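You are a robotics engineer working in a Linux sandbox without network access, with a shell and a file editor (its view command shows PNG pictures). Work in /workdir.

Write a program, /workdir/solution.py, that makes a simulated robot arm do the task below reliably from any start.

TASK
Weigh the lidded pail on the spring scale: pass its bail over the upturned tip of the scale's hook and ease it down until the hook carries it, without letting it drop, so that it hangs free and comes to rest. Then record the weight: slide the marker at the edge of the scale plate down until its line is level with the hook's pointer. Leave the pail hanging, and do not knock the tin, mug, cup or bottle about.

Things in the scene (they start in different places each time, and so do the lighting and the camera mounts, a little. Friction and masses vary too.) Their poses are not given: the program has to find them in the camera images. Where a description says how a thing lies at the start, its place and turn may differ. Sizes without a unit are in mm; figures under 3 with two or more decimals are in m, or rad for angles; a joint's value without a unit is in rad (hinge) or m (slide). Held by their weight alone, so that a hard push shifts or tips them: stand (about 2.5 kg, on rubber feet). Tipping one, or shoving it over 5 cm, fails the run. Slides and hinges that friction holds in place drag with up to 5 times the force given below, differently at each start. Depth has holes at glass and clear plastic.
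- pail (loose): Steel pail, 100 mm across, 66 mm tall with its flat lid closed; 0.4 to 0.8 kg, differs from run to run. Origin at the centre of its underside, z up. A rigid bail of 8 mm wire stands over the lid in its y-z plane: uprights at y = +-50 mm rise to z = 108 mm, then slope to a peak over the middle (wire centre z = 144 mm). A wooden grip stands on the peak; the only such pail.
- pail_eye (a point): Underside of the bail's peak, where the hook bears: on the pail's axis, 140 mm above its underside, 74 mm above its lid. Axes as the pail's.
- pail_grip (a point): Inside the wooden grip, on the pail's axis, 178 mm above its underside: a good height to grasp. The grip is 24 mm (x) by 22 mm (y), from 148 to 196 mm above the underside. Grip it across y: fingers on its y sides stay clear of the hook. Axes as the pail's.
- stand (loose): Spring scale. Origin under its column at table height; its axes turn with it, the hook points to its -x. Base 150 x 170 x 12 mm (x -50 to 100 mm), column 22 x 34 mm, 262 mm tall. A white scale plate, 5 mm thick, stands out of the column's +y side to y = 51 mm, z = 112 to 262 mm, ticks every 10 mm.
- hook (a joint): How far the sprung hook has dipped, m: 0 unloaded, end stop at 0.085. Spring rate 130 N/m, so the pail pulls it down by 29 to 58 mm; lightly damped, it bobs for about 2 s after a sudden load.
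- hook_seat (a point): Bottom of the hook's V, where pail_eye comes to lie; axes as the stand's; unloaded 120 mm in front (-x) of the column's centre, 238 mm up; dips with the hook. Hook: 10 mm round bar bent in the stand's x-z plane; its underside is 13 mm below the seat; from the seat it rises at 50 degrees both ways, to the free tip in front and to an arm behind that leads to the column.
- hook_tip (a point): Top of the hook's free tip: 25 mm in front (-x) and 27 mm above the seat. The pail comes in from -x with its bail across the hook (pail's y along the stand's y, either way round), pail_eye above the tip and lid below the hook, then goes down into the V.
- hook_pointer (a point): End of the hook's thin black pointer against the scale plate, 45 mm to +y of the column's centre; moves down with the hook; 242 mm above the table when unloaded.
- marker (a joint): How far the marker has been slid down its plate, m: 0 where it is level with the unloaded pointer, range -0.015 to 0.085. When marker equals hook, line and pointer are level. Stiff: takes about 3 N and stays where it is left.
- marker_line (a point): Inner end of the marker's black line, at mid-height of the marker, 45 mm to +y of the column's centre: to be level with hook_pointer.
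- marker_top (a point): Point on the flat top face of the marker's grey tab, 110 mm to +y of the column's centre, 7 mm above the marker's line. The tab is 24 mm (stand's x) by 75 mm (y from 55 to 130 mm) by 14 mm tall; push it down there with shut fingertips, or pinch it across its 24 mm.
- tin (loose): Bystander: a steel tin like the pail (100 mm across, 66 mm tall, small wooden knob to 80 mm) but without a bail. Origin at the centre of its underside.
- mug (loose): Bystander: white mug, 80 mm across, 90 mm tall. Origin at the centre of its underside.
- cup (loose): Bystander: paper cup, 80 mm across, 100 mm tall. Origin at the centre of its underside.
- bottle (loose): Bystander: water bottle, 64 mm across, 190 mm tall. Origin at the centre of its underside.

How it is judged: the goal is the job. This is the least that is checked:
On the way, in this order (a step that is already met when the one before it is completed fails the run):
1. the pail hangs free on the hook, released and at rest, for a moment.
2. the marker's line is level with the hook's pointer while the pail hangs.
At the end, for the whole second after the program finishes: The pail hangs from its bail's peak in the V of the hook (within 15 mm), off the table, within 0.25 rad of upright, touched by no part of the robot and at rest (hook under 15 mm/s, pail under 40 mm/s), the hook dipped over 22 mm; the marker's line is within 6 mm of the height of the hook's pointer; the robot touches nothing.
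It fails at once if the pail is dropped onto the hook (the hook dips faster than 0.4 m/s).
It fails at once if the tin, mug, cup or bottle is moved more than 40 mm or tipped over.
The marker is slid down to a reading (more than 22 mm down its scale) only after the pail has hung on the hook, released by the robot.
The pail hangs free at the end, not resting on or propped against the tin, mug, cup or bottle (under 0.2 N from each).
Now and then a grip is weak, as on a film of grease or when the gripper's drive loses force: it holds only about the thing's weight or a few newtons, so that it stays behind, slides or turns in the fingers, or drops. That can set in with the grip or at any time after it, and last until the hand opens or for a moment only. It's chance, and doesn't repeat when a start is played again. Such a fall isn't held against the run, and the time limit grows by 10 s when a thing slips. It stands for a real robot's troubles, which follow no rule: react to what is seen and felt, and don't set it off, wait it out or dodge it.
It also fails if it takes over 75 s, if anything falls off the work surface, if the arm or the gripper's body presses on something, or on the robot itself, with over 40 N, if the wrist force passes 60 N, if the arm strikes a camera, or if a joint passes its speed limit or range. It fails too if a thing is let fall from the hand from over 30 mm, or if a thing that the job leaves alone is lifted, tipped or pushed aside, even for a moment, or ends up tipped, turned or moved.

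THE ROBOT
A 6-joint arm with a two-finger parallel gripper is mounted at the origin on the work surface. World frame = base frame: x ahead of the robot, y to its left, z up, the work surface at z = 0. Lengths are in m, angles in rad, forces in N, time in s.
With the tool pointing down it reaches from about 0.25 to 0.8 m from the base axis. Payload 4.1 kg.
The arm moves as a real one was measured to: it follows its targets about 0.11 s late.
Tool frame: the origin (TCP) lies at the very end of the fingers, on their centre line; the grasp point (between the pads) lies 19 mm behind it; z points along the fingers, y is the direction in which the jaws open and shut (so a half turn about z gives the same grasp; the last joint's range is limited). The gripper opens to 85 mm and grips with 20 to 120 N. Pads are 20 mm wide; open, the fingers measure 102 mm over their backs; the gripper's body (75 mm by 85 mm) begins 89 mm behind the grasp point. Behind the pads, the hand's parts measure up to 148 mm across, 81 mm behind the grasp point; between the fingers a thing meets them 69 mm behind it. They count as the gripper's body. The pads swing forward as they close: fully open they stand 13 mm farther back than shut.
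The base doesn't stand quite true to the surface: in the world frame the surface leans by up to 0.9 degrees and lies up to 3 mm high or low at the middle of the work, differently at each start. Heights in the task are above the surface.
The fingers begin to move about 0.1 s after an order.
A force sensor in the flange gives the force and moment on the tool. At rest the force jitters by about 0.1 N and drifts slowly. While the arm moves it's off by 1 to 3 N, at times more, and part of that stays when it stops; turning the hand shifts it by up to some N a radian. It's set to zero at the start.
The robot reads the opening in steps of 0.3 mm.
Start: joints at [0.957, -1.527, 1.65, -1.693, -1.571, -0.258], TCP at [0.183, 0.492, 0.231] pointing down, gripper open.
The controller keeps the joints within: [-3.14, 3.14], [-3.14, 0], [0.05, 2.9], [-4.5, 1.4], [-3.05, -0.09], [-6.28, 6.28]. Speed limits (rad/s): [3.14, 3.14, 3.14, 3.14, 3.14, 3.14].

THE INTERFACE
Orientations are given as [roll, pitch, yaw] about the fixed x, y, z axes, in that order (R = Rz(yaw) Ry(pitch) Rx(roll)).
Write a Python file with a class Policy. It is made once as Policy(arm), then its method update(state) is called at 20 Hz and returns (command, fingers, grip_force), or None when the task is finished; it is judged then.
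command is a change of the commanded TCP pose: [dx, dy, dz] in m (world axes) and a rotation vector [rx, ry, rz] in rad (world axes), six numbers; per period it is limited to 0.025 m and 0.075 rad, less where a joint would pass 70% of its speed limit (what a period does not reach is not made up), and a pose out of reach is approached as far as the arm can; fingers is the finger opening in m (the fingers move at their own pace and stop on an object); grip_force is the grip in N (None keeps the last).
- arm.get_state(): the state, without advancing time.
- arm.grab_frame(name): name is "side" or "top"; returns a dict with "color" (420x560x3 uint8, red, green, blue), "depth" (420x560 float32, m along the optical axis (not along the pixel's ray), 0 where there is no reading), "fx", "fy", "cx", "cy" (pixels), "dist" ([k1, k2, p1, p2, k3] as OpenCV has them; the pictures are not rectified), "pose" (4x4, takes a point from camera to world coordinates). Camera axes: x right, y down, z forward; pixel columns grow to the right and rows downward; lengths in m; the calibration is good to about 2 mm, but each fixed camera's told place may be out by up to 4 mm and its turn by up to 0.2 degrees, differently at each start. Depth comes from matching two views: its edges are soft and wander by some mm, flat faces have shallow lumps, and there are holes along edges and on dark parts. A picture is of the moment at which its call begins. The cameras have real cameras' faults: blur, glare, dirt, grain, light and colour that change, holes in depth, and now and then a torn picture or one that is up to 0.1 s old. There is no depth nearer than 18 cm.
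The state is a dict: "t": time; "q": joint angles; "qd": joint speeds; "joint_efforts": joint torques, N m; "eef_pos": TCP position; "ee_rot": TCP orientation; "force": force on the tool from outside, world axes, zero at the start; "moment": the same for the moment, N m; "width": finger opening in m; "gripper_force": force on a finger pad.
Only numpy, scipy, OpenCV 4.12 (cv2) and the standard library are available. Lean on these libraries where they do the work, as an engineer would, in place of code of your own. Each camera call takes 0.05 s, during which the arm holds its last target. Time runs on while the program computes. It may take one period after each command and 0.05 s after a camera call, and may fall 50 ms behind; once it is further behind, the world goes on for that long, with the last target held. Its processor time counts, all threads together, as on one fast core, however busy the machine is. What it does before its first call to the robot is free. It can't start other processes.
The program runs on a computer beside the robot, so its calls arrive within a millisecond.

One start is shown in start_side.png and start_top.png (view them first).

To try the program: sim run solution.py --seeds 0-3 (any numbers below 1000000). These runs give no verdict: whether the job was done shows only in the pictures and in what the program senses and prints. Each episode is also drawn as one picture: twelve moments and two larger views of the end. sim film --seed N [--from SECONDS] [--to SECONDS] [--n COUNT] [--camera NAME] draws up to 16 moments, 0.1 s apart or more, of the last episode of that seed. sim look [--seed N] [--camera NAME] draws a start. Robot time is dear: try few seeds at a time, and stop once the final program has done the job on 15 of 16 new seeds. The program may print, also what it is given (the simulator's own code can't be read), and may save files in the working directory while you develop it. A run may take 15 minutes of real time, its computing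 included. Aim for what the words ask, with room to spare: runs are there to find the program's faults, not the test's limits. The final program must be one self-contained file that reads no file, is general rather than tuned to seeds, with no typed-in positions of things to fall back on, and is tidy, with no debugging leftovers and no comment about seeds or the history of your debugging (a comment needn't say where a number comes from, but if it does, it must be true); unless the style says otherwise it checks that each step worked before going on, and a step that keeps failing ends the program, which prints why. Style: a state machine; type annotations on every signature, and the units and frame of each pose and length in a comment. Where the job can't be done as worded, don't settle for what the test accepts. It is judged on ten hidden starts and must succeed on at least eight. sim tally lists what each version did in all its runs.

View /workdir/start_side.png

View /workdir/start_top.png

```bash
cd /workdir; ls -la; sim --help; sim run --help; sim look --help; sim film --help; nproc; python3 -c "import numpy, scipy, cv2; print(numpy.__version__, scipy.__version__, cv2.__version__)"; python3 -c "import matplotlib"
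```

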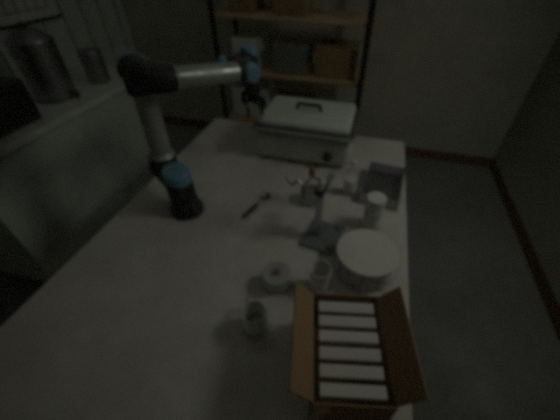

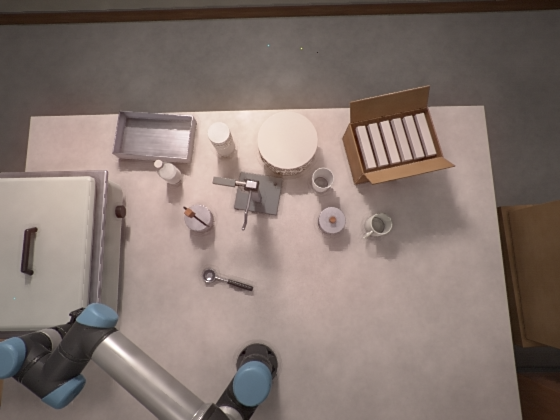

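```text
total 516
drwxr-xr-x  3 agent agent   4096 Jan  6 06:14 .
drwxr-xr-x 23 root  root    4096 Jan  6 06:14 ..
drwxr-xr-x  2 agent agent   4096 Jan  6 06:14 pics
-rw-r--r--  1 agent agent 268651 Jan  1  1970 start_side.png
-rw-r--r--  1 agent agent 245374 Jan  1  1970 start_top.png
usage: sim [-h] {run,look,film,tally} ...

positional arguments:
  {run,look,film,tally}

options:
  -h, --help            show this help message and exit
usage: sim run [-h] [--seeds SEEDS] [--film] program

positional arguments:
  program

options:
  -h, --help     show this help message and exit
  --seeds SEEDS
  --film
usage: sim look [-h] [--seed SEED] [--camera CAMERA]

options:
  -h, --help       show this help message and exit
  --seed SEED
  --camera CAMERA
usage: sim film [-h] [--seed SEED] [--from START] [--to STOP] [--n N]
                [--camera CAMERA]

options:
  -h, --help       show this help message and exit
  --seed SEED
  --from START
  --to STOP
  --n N
  --camera CAMERA
4
2.3.5 1.16.1 4.12.0
Traceback (most recent call last):
  File "<string>", line 1, in <module>
    import matplotlib
ModuleNotFoundError: No module named 'matplotlib'
```

```bash
cd /workdir; mkdir -p data dev; cat > dev/grab.py <<'E'
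import numpy as np, pickle, time, os
class Policy:
    def __init__(self, arm):
        self.arm=arm
    def update(self, s):
        fr={n:[self.arm.grab_frame(n) for _ in range(4)] for n in ("top","side")}
        k=len(os.listdir('/workdir/data'))
        name='/workdir/data/g_%d.pkl'%int(time.time()*1000)
        pickle.dump((fr,s),open(name,'wb'))
        print(name, s)
        for n in fr:
            print({k:v for k,v in fr[n][0].items() if k not in('color','depth')})
        return None
E
time sim run dev/grab.py --seeds 0-1; ls -la data pics; sim tally
```

```bash
cd /workdir; sim look --seed 2; sim look --seed 3 --camera top; sim look --seed 3 --camera foo; ls pics
```

```text
seed 0: ran (1.7 s)
  peaks (forces smoothed over 0.04 s; joint_speed as a share of its limit): {'wrist_N': 0.02, 'joint_speed': 0.0}
  printed:
    /workdir/data/g_1799216107217.pkl {'t': 0.0, 'q': array([ 0.956904, -1.527096,  1.649604, -1.6932  , -1.5708  , -0.258108]), 'qd': array([ 0.00034299, -0.0003031 , -0.00112039, -0.00043206, -0.00103951,
            0.00020531]), 'joint_efforts': array([ 1.70476621e-03, -2.50149489e+01, -2.29323385e+01, -2.54435697e+00,
           -8.33278561e-03,  1.36394212e-02]), 'eef_pos': array([0.18287049, 0.49210608, 0.23115472]), 'ee_rot': array([-3.14156958e+00,  1.01808525e-04,  1.21501200e+00]), 'force': array([0., 0., 0.]), 'moment': array([-7.61587444e-05, -1.07157786e-03,  6.48208594e-04]), 'gripper_force': 0.0, 'width': 0.08532400000000001}
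    {'fx': 341.34625, 'fy': 340.92625, 'cx': 278.51125, 'cy': 211.2325, 'dist': array([-5.351e-02,  6.217e-02,  3.000e-05,  8.800e-04, -2.040e-02]), 'pose': array([[-0.00588997, -0.98669455,  0.1624782 ,  0.36893441],
           [-0.99996202,  0.00685547,  0.00538235, -0.10557501],
           [-0.0064246 , -0.16244033, -0.98669745,  1.31937443],
           [ 0.        ,  0.        ,  0.        ,  1.        ]])}
    {'fx': 303.8233333333334, 'fy': 303.8233333333334, 'cx': 294.96999999999997, 'cy': 212.74333333333334, 'dist': array([0., 0., 0., 0., 0.]), 'pose': array([[ 0.97722627,  0.14753533, -0.15251931,  0.73389498],
           [ 0.21198566, -0.6464529 ,  0.7329125 , -0.92991771],
           [ 0.00953394, -0.74855325, -0.66300613,  0.92461471],
           [ 0.        ,  0.        ,  0.        ,  1.        ]])}
seed 1: ran (1.7 s)
  peaks (forces smoothed over 0.04 s; joint_speed as a share of its limit): {'wrist_N': 0.02, 'joint_speed': 0.0}
  printed:
    /workdir/data/g_1799216108110.pkl {'t': 0.0, 'q': array([ 0.956904, -1.527096,  1.649604, -1.6932  , -1.5708  , -0.258096]), 'qd': array([-0.00025781,  0.00015692, -0.00042553, -0.00024161,  0.00124698,
            0.00059457]), 'joint_efforts': array([-3.41433930e-01, -2.44651401e+01, -2.29755637e+01, -2.56351752e+00,
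            2.14588249e-02,  3.16133757e-02]), 'eef_pos': array([0.18287049, 0.49210608, 0.23115472]), 'ee_rot': array([-3.14156958e+00,  1.01808801e-04,  1.21500000e+00]), 'force': array([0., 0., 0.]), 'moment': array([0.0124202 , 0.00827965, 0.00468007]), 'gripper_force': 0.0, 'width': 0.08532400000000001}
    {'fx': 341.34625, 'fy': 340.92625, 'cx': 278.51125, 'cy': 211.2325, 'dist': array([-5.351e-02,  6.217e-02,  3.000e-05,  8.800e-04, -2.040e-02]), 'pose': array([[-2.00001704e-02, -9.87134885e-01,  1.58633892e-01,
             3.70217234e-01],
           [-9.99798255e-01,  2.00412520e-02, -1.34092751e-03,
            -8.36393373e-02],
           [-1.85554548e-03, -1.58628707e-01, -9.87336564e-01,
             1.34163768e+00],
           [ 0.00000000e+00,  0.00000000e+00,  0.00000000e+00,
             1.00000000e+00]])}
    {'fx': 303.8233333333334, 'fy': 303.8233333333334, 'cx': 294.96999999999997, 'cy': 212.74333333333334, 'dist': array([0., 0., 0., 0., 0.]), 'pose': array([[ 0.98141356,  0.1040328 , -0.1612594 ,  0.7448739 ],
           [ 0.18904228, -0.66869013,  0.71910815, -0.90685675],
           [-0.03302174, -0.73622733, -0.67592816,  0.94138627],
           [ 0.        ,  0.        ,  0.        ,  1.        ]])}
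2 run
data:
total 25744
drwxr-xr-x 2 agent agent     4096 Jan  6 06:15 .
drwxr-xr-x 5 agent agent     4096 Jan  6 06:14 ..
-rw-r--r-- 1 agent agent 13175059 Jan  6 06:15 g_1799216107217.pkl
-rw-r--r-- 1 agent agent 13175059 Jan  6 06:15 g_1799216108110.pkl

pics:
total 8
drwxr-xr-x 2 agent agent 4096 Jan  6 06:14 .
drwxr-xr-x 5 agent agent 4096 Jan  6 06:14 ..
version 1, dev/grab.py: 2 runs, on seeds 0-1; peak wrist force 0 N, highest fall 0 mm, largest shift of a thing to be left alone 0 mm
The program as it stands hasn't run.

real	0m15.671s
user	0m0.055s
sys	0m0.028s
```

```text
picture: /workdir/pics/look_1.png
picture: /workdir/pics/look_2.png
look_1.png
look_2.png
refused: cameras: side, top
```

View /workdir/pics/look_1.png

View /workdir/pics/look_2.png

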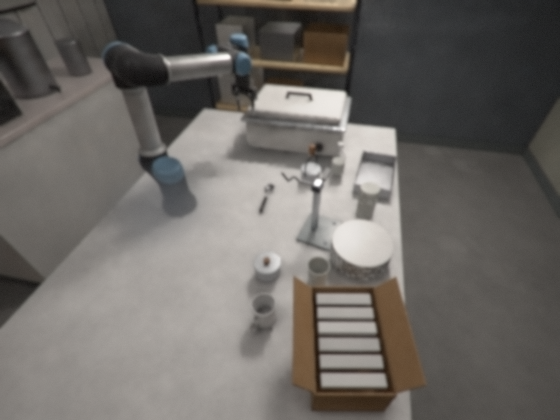

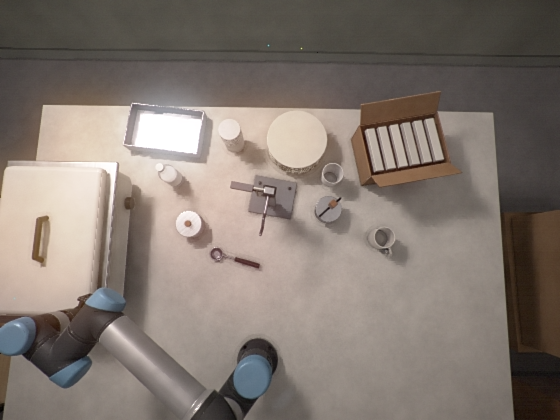

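```bash
cd /workdir; sed -i 's/print(name, s)/print(name)/; /for n in fr:/,/print({k/d' dev/grab.py; sim run dev/grab.py --seeds 2-11 | grep data; cd data; i=0; for f in $(ls g_*|sort); do mv $f s$i.pkl; i=$((i+1)); done; ls
cd ..; cat > dev/view.py <<'E'
import pickle,sys,numpy as np,cv2
def load(i): return pickle.load(open(f'/workdir/data/s{i}.pkl','rb'))[0]
def cloud(f,d=None):
    d=f['depth'] if d is None else d
    h,w=d.shape
    K=np.array([[f['fx'],0,f['cx']],[0,f['fy'],f['cy']],[0,0,1]])
    uv=np.stack(np.meshgrid(np.arange(w),np.arange(h)),-1).reshape(-1,1,2).astype(np.float64)
    n=cv2.undistortPoints(uv,K,f['dist']).reshape(h,w,2)
    P=np.concatenate([n*d[...,None],d[...,None]],-1)
    return P@f['pose'][:3,:3].T+f['pose'][:3,3]
def hmap(f,lo=-0.02,hi=0.3):
    z=cloud(f)[...,2]
    im=cv2.applyColorMap((np.clip((z-lo)/(hi-lo),0,1)*255).astype(np.uint8),cv2.COLORMAP_TURBO)
    im[f['depth']==0]=0
    return im
if __name__=='__main__':
    rows=[]
    for i in map(int,sys.argv[1:]):
        fr=load(i)
        r=[]
        for n,(x0,y0,x1,y1) in (('top',(160,150,360,270)),('side',(230,135,380,295))):
            f=fr[n][0]
            for im in (f['color'][...,::-1],hmap(f)):
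                c=im[y0:y1,x0:x1]
                s=360/c.shape[0]
                r.append(cv2.resize(c,None,fx=s,fy=s,interpolation=cv2.INTER_NEAREST))
        rows.append(np.hstack(r))
    cv2.imwrite('/workdir/pics/v.png',np.vstack(rows))
E
python3 dev/view.py 0 1 2 3
```

View /workdir/pics/v.png

```text
    /workdir/data/g_1799216158223.pkl
    /workdir/data/g_1799216158802.pkl
    /workdir/data/g_1799216162162.pkl
    /workdir/data/g_1799216162071.pkl
    /workdir/data/g_1799216177481.pkl
    /workdir/data/g_1799216177884.pkl
    /workdir/data/g_1799216181363.pkl
    /workdir/data/g_1799216181931.pkl
    /workdir/data/g_1799216193625.pkl
    /workdir/data/g_1799216192821.pkl
s0.pkl
s1.pkl
s10.pkl
s11.pkl
s2.pkl
s3.pkl
s4.pkl
s5.pkl
s6.pkl
s7.pkl
s8.pkl
s9.pkl
```

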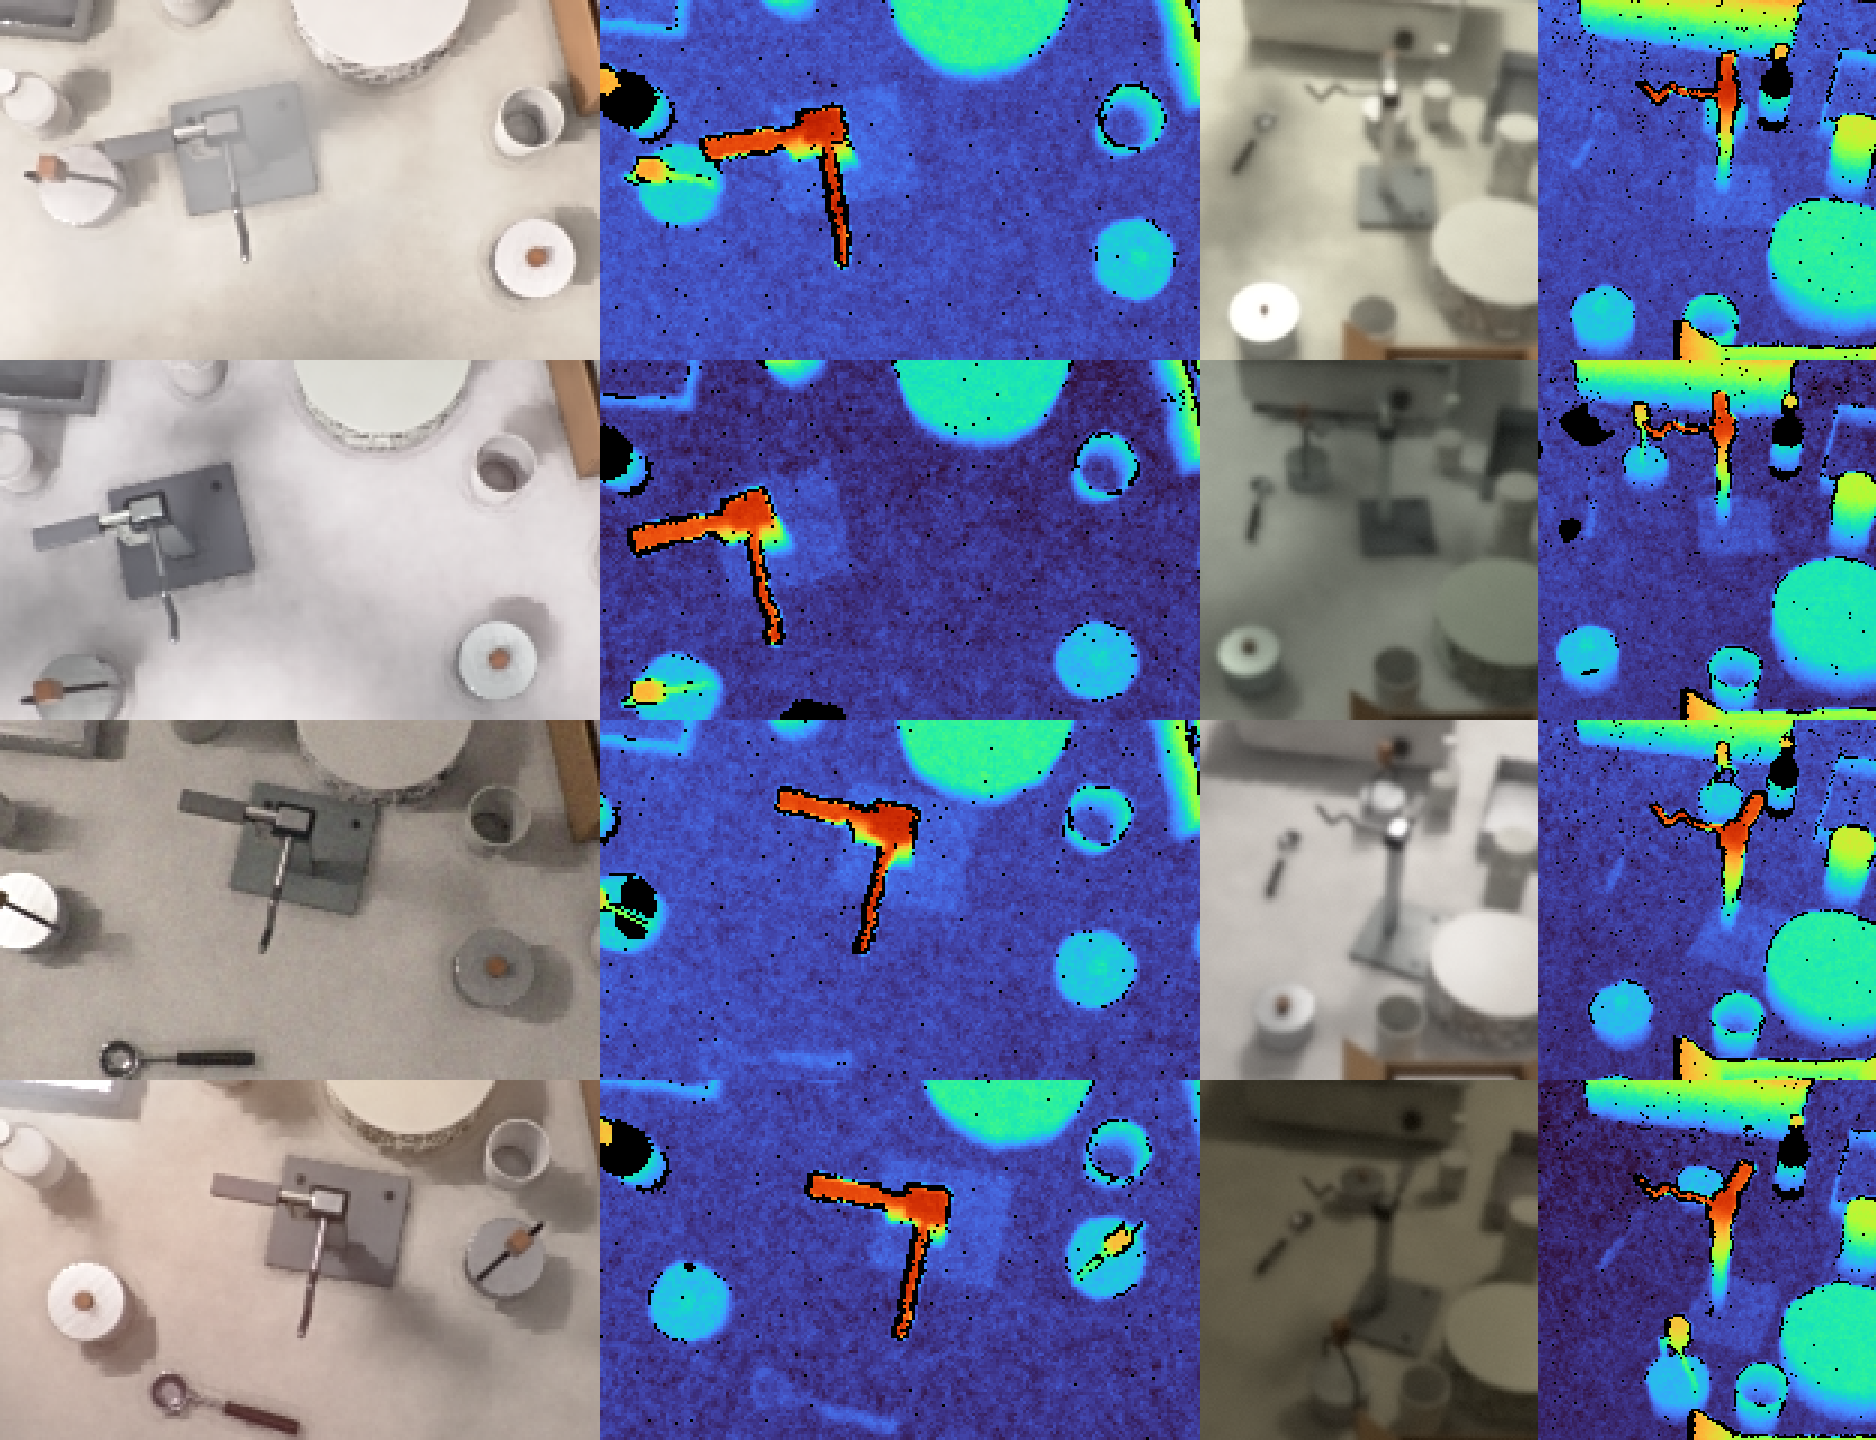

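```bash
cd /workdir/data; mv s4.pkl t; mv s5.pkl s4.pkl; mv t s5.pkl; mv s10.pkl t; mv s11.pkl s10.pkl; mv t s11.pkl; cd ..; cat > dev/view2.py <<'E'
import sys; sys.path.insert(0,'/workdir/dev')
from view import *
rows=[]
for i in map(int,sys.argv[1:]):
    f=load(i)['top'][0]
    r=[cv2.resize(im[110:290,120:420],None,fx=1.6,fy=1.6,interpolation=cv2.INTER_CUBIC) for im in (f['color'][...,::-1],hmap(f))]
    rows.append(np.hstack(r))
rows=[np.hstack(rows[i:i+2]) for i in range(0,len(rows),2)]
cv2.imwrite('/workdir/pics/v.png',np.vstack(rows))
E
python3 dev/view2.py 2 3 4 5 6 7 8 9 10 11
```

View /workdir/pics/v.png

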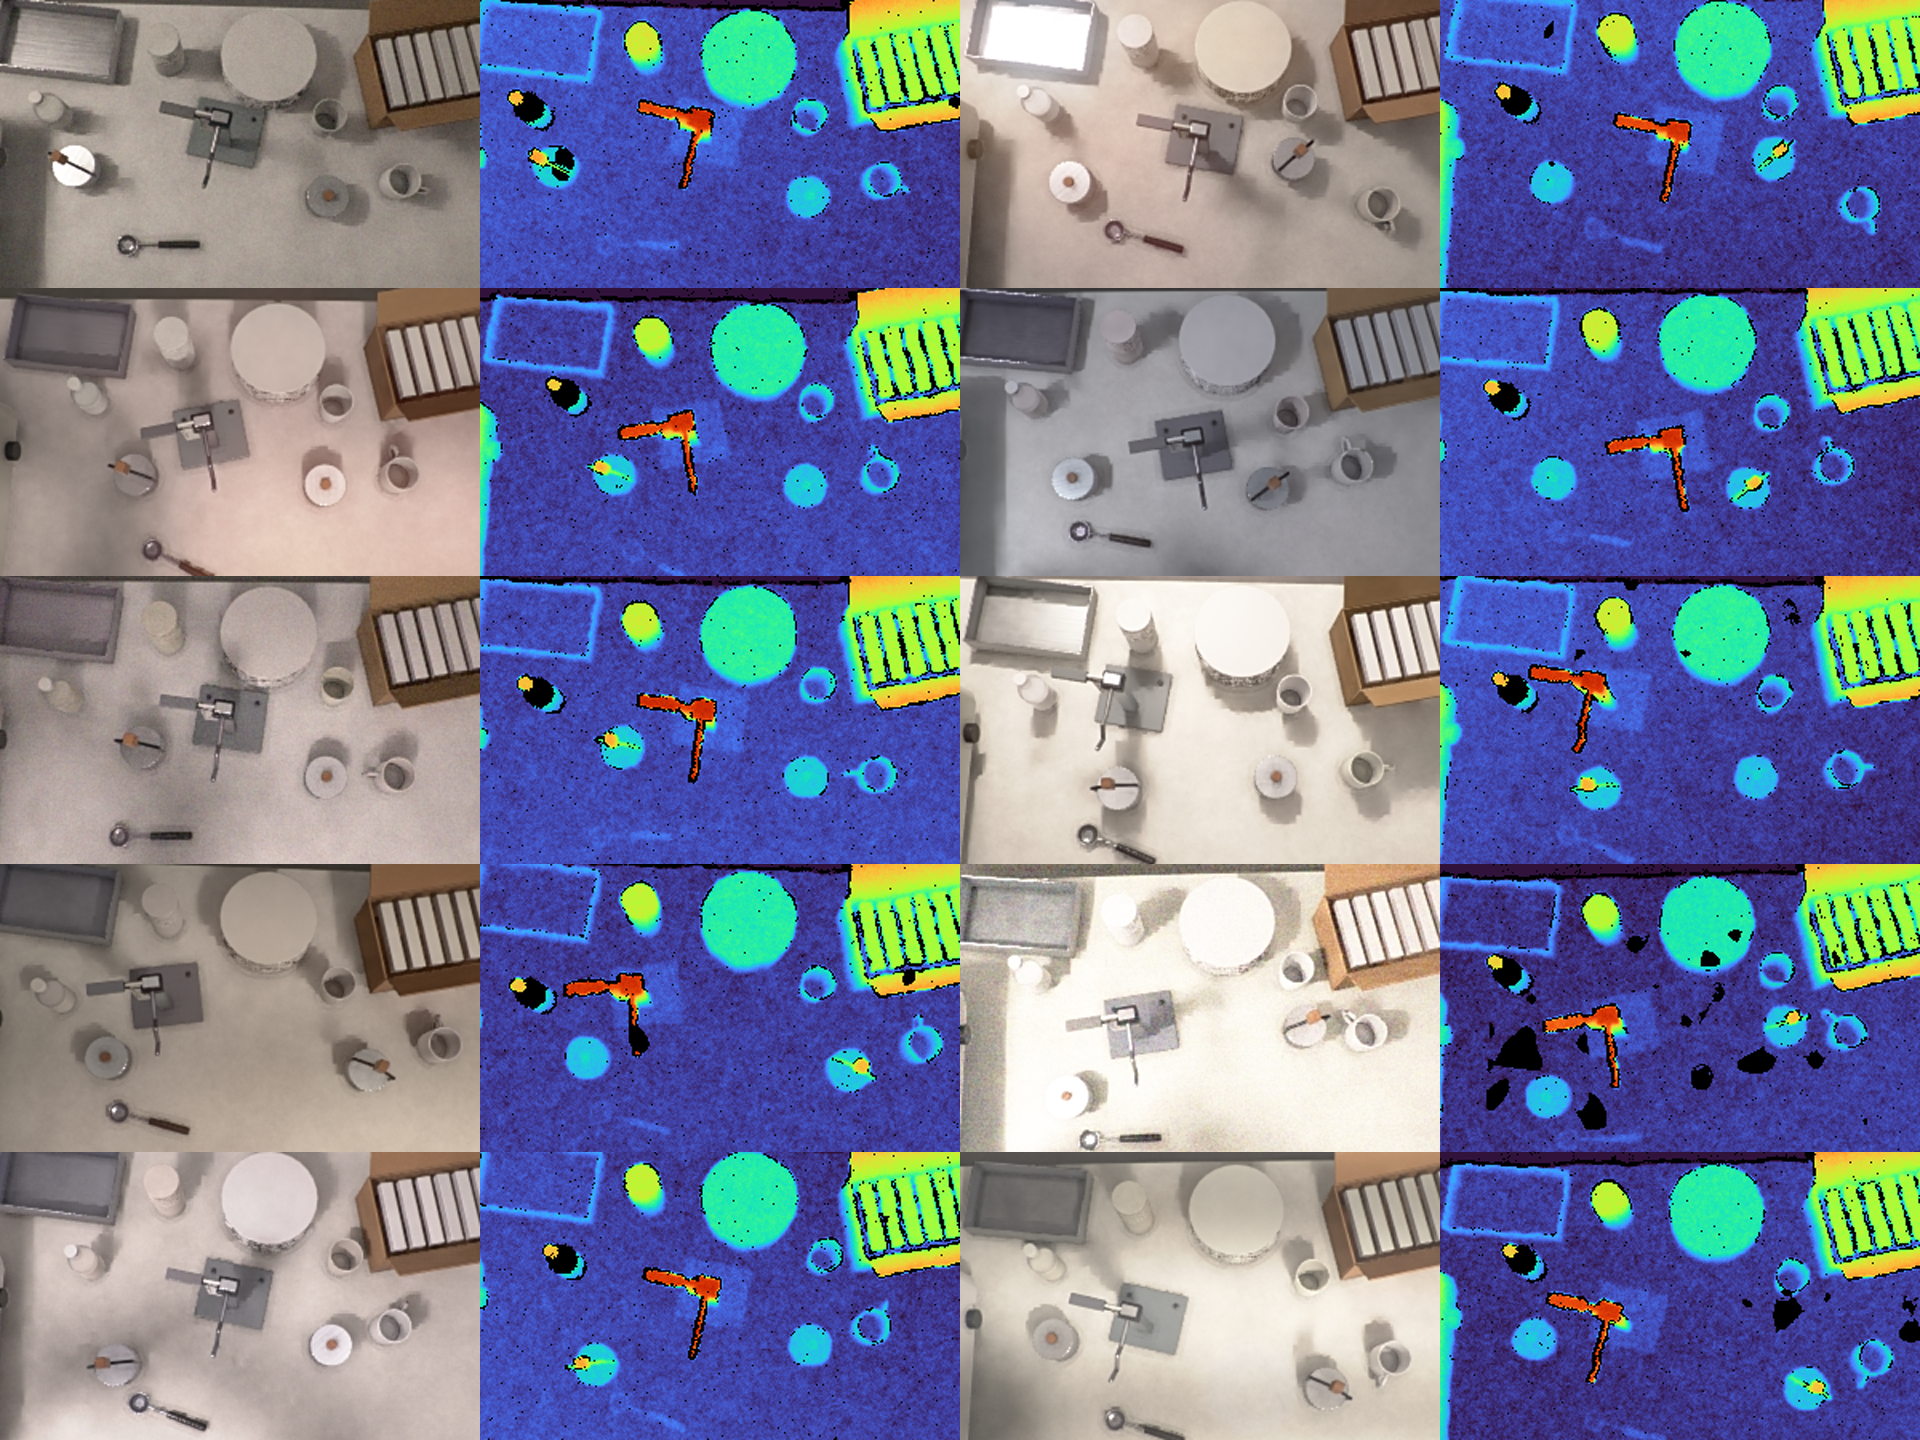

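```bash
cd /workdir; cat > dev/an1.py <<'E'
import sys; sys.path.insert(0,'/workdir/dev')
from view import *
import warnings; warnings.simplefilter('ignore')
np.set_printoptions(precision=4,suppress=True,linewidth=200)
def plane(P):
    m=(P[...,0]>0.2)&(P[...,0]<0.8)&(abs(P[...,1])<0.45)&(abs(P[...,2])<0.03)
    Q=P[m]; keep=np.ones(len(Q),bool)
    for t in (0.015,0.008,0.005,0.004):
        A=np.c_[Q[:,0]-0.5,Q[:,1],np.ones(len(Q))]
        c=np.linalg.lstsq(A[keep],Q[keep,2],rcond=None)[0]
        r=Q[:,2]-A@c; keep=abs(r)<t
    return c,r[keep].std()
if __name__=='__main__':
  ims=[]
  for i in range(12):
    fr=load(i); out=[]
    for n in ('top','side'):
        D=np.array([f['depth'] for f in fr[n]]); D[D==0]=np.nan
        d=np.nanmedian(D,0)
        P=cloud(fr[n][0],d); c,s=plane(P)
        _,s1=plane(cloud(fr[n][0],D[0]))
        out+= [c,round(s*1e3,2),round(s1*1e3,2),round(float(np.nanmedian(np.nanstd(D,0,ddof=1)[150:300,150:400]))*1e3,2)]
        if i<3:
            r=P[...,2]-(c[0]*(P[...,0]-.5)+c[1]*P[...,1]+c[2])
            ims.append(cv2.applyColorMap((np.clip(np.nan_to_num(r)/0.016+.5,0,1)*255).astype(np.uint8),cv2.COLORMAP_TURBO))
    print(i,*out)
  cv2.imwrite('pics/v.png',np.vstack([np.hstack(ims[0::2]),np.hstack(ims[1::2])]))
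E
python3 dev/an1.py
```

View /workdir/pics/v.png

```text
0 [-0.0001  0.0093  0.0064] 1.92 2.17 3.7 [-0.0023  0.009   0.0043] 1.84 2.13 4.34
1 [-0.0133  0.0031 -0.004 ] 1.96 2.18 3.84 [-0.0146 -0.0002 -0.0029] 1.85 2.12 4.34
2 [0.0053 0.0105 0.0034] 1.95 2.18 3.8 [ 0.0075  0.012  -0.0019] 1.89 2.13 4.29
3 [ 0.0156  0.0023 -0.0016] 1.95 2.19 3.8 [ 0.0154  0.0005 -0.0081] 1.84 2.13 4.25
4 [-0.0094 -0.0033  0.0015] 1.94 2.18 3.85 [-0.0099 -0.0005  0.0088] 1.89 2.14 4.48
5 [-0.0003  0.0133  0.0008] 1.95 2.18 3.78 [0.0018 0.0148 0.0037] 1.89 2.12 4.4
6 [-0.0095 -0.0007  0.0044] 1.94 2.18 3.75 [-0.0055  0.0014  0.0032] 1.88 2.14 4.46
7 [ 0.0094  0.0111 -0.0001] 1.93 2.17 3.75 [0.0083 0.012  0.0035] 1.86 2.13 4.41
8 [-0.0056 -0.001  -0.0005] 1.94 2.18 3.76 [-0.0064 -0.0034  0.0003] 1.84 2.11 4.58
9 [-0.009  -0.0059 -0.0039] 1.97 2.17 3.83 [-0.011  -0.0019 -0.0018] 1.86 2.14 4.43
10 [-0.0104  0.0077  0.0023] 1.94 2.18 3.84 [-0.0112  0.0082  0.0044] 1.85 2.13 4.47
11 [ 0.003  -0.0058 -0.0043] 1.99 2.17 3.85 [ 0.0053 -0.0035  0.0006] 1.89 2.14 4.53
```

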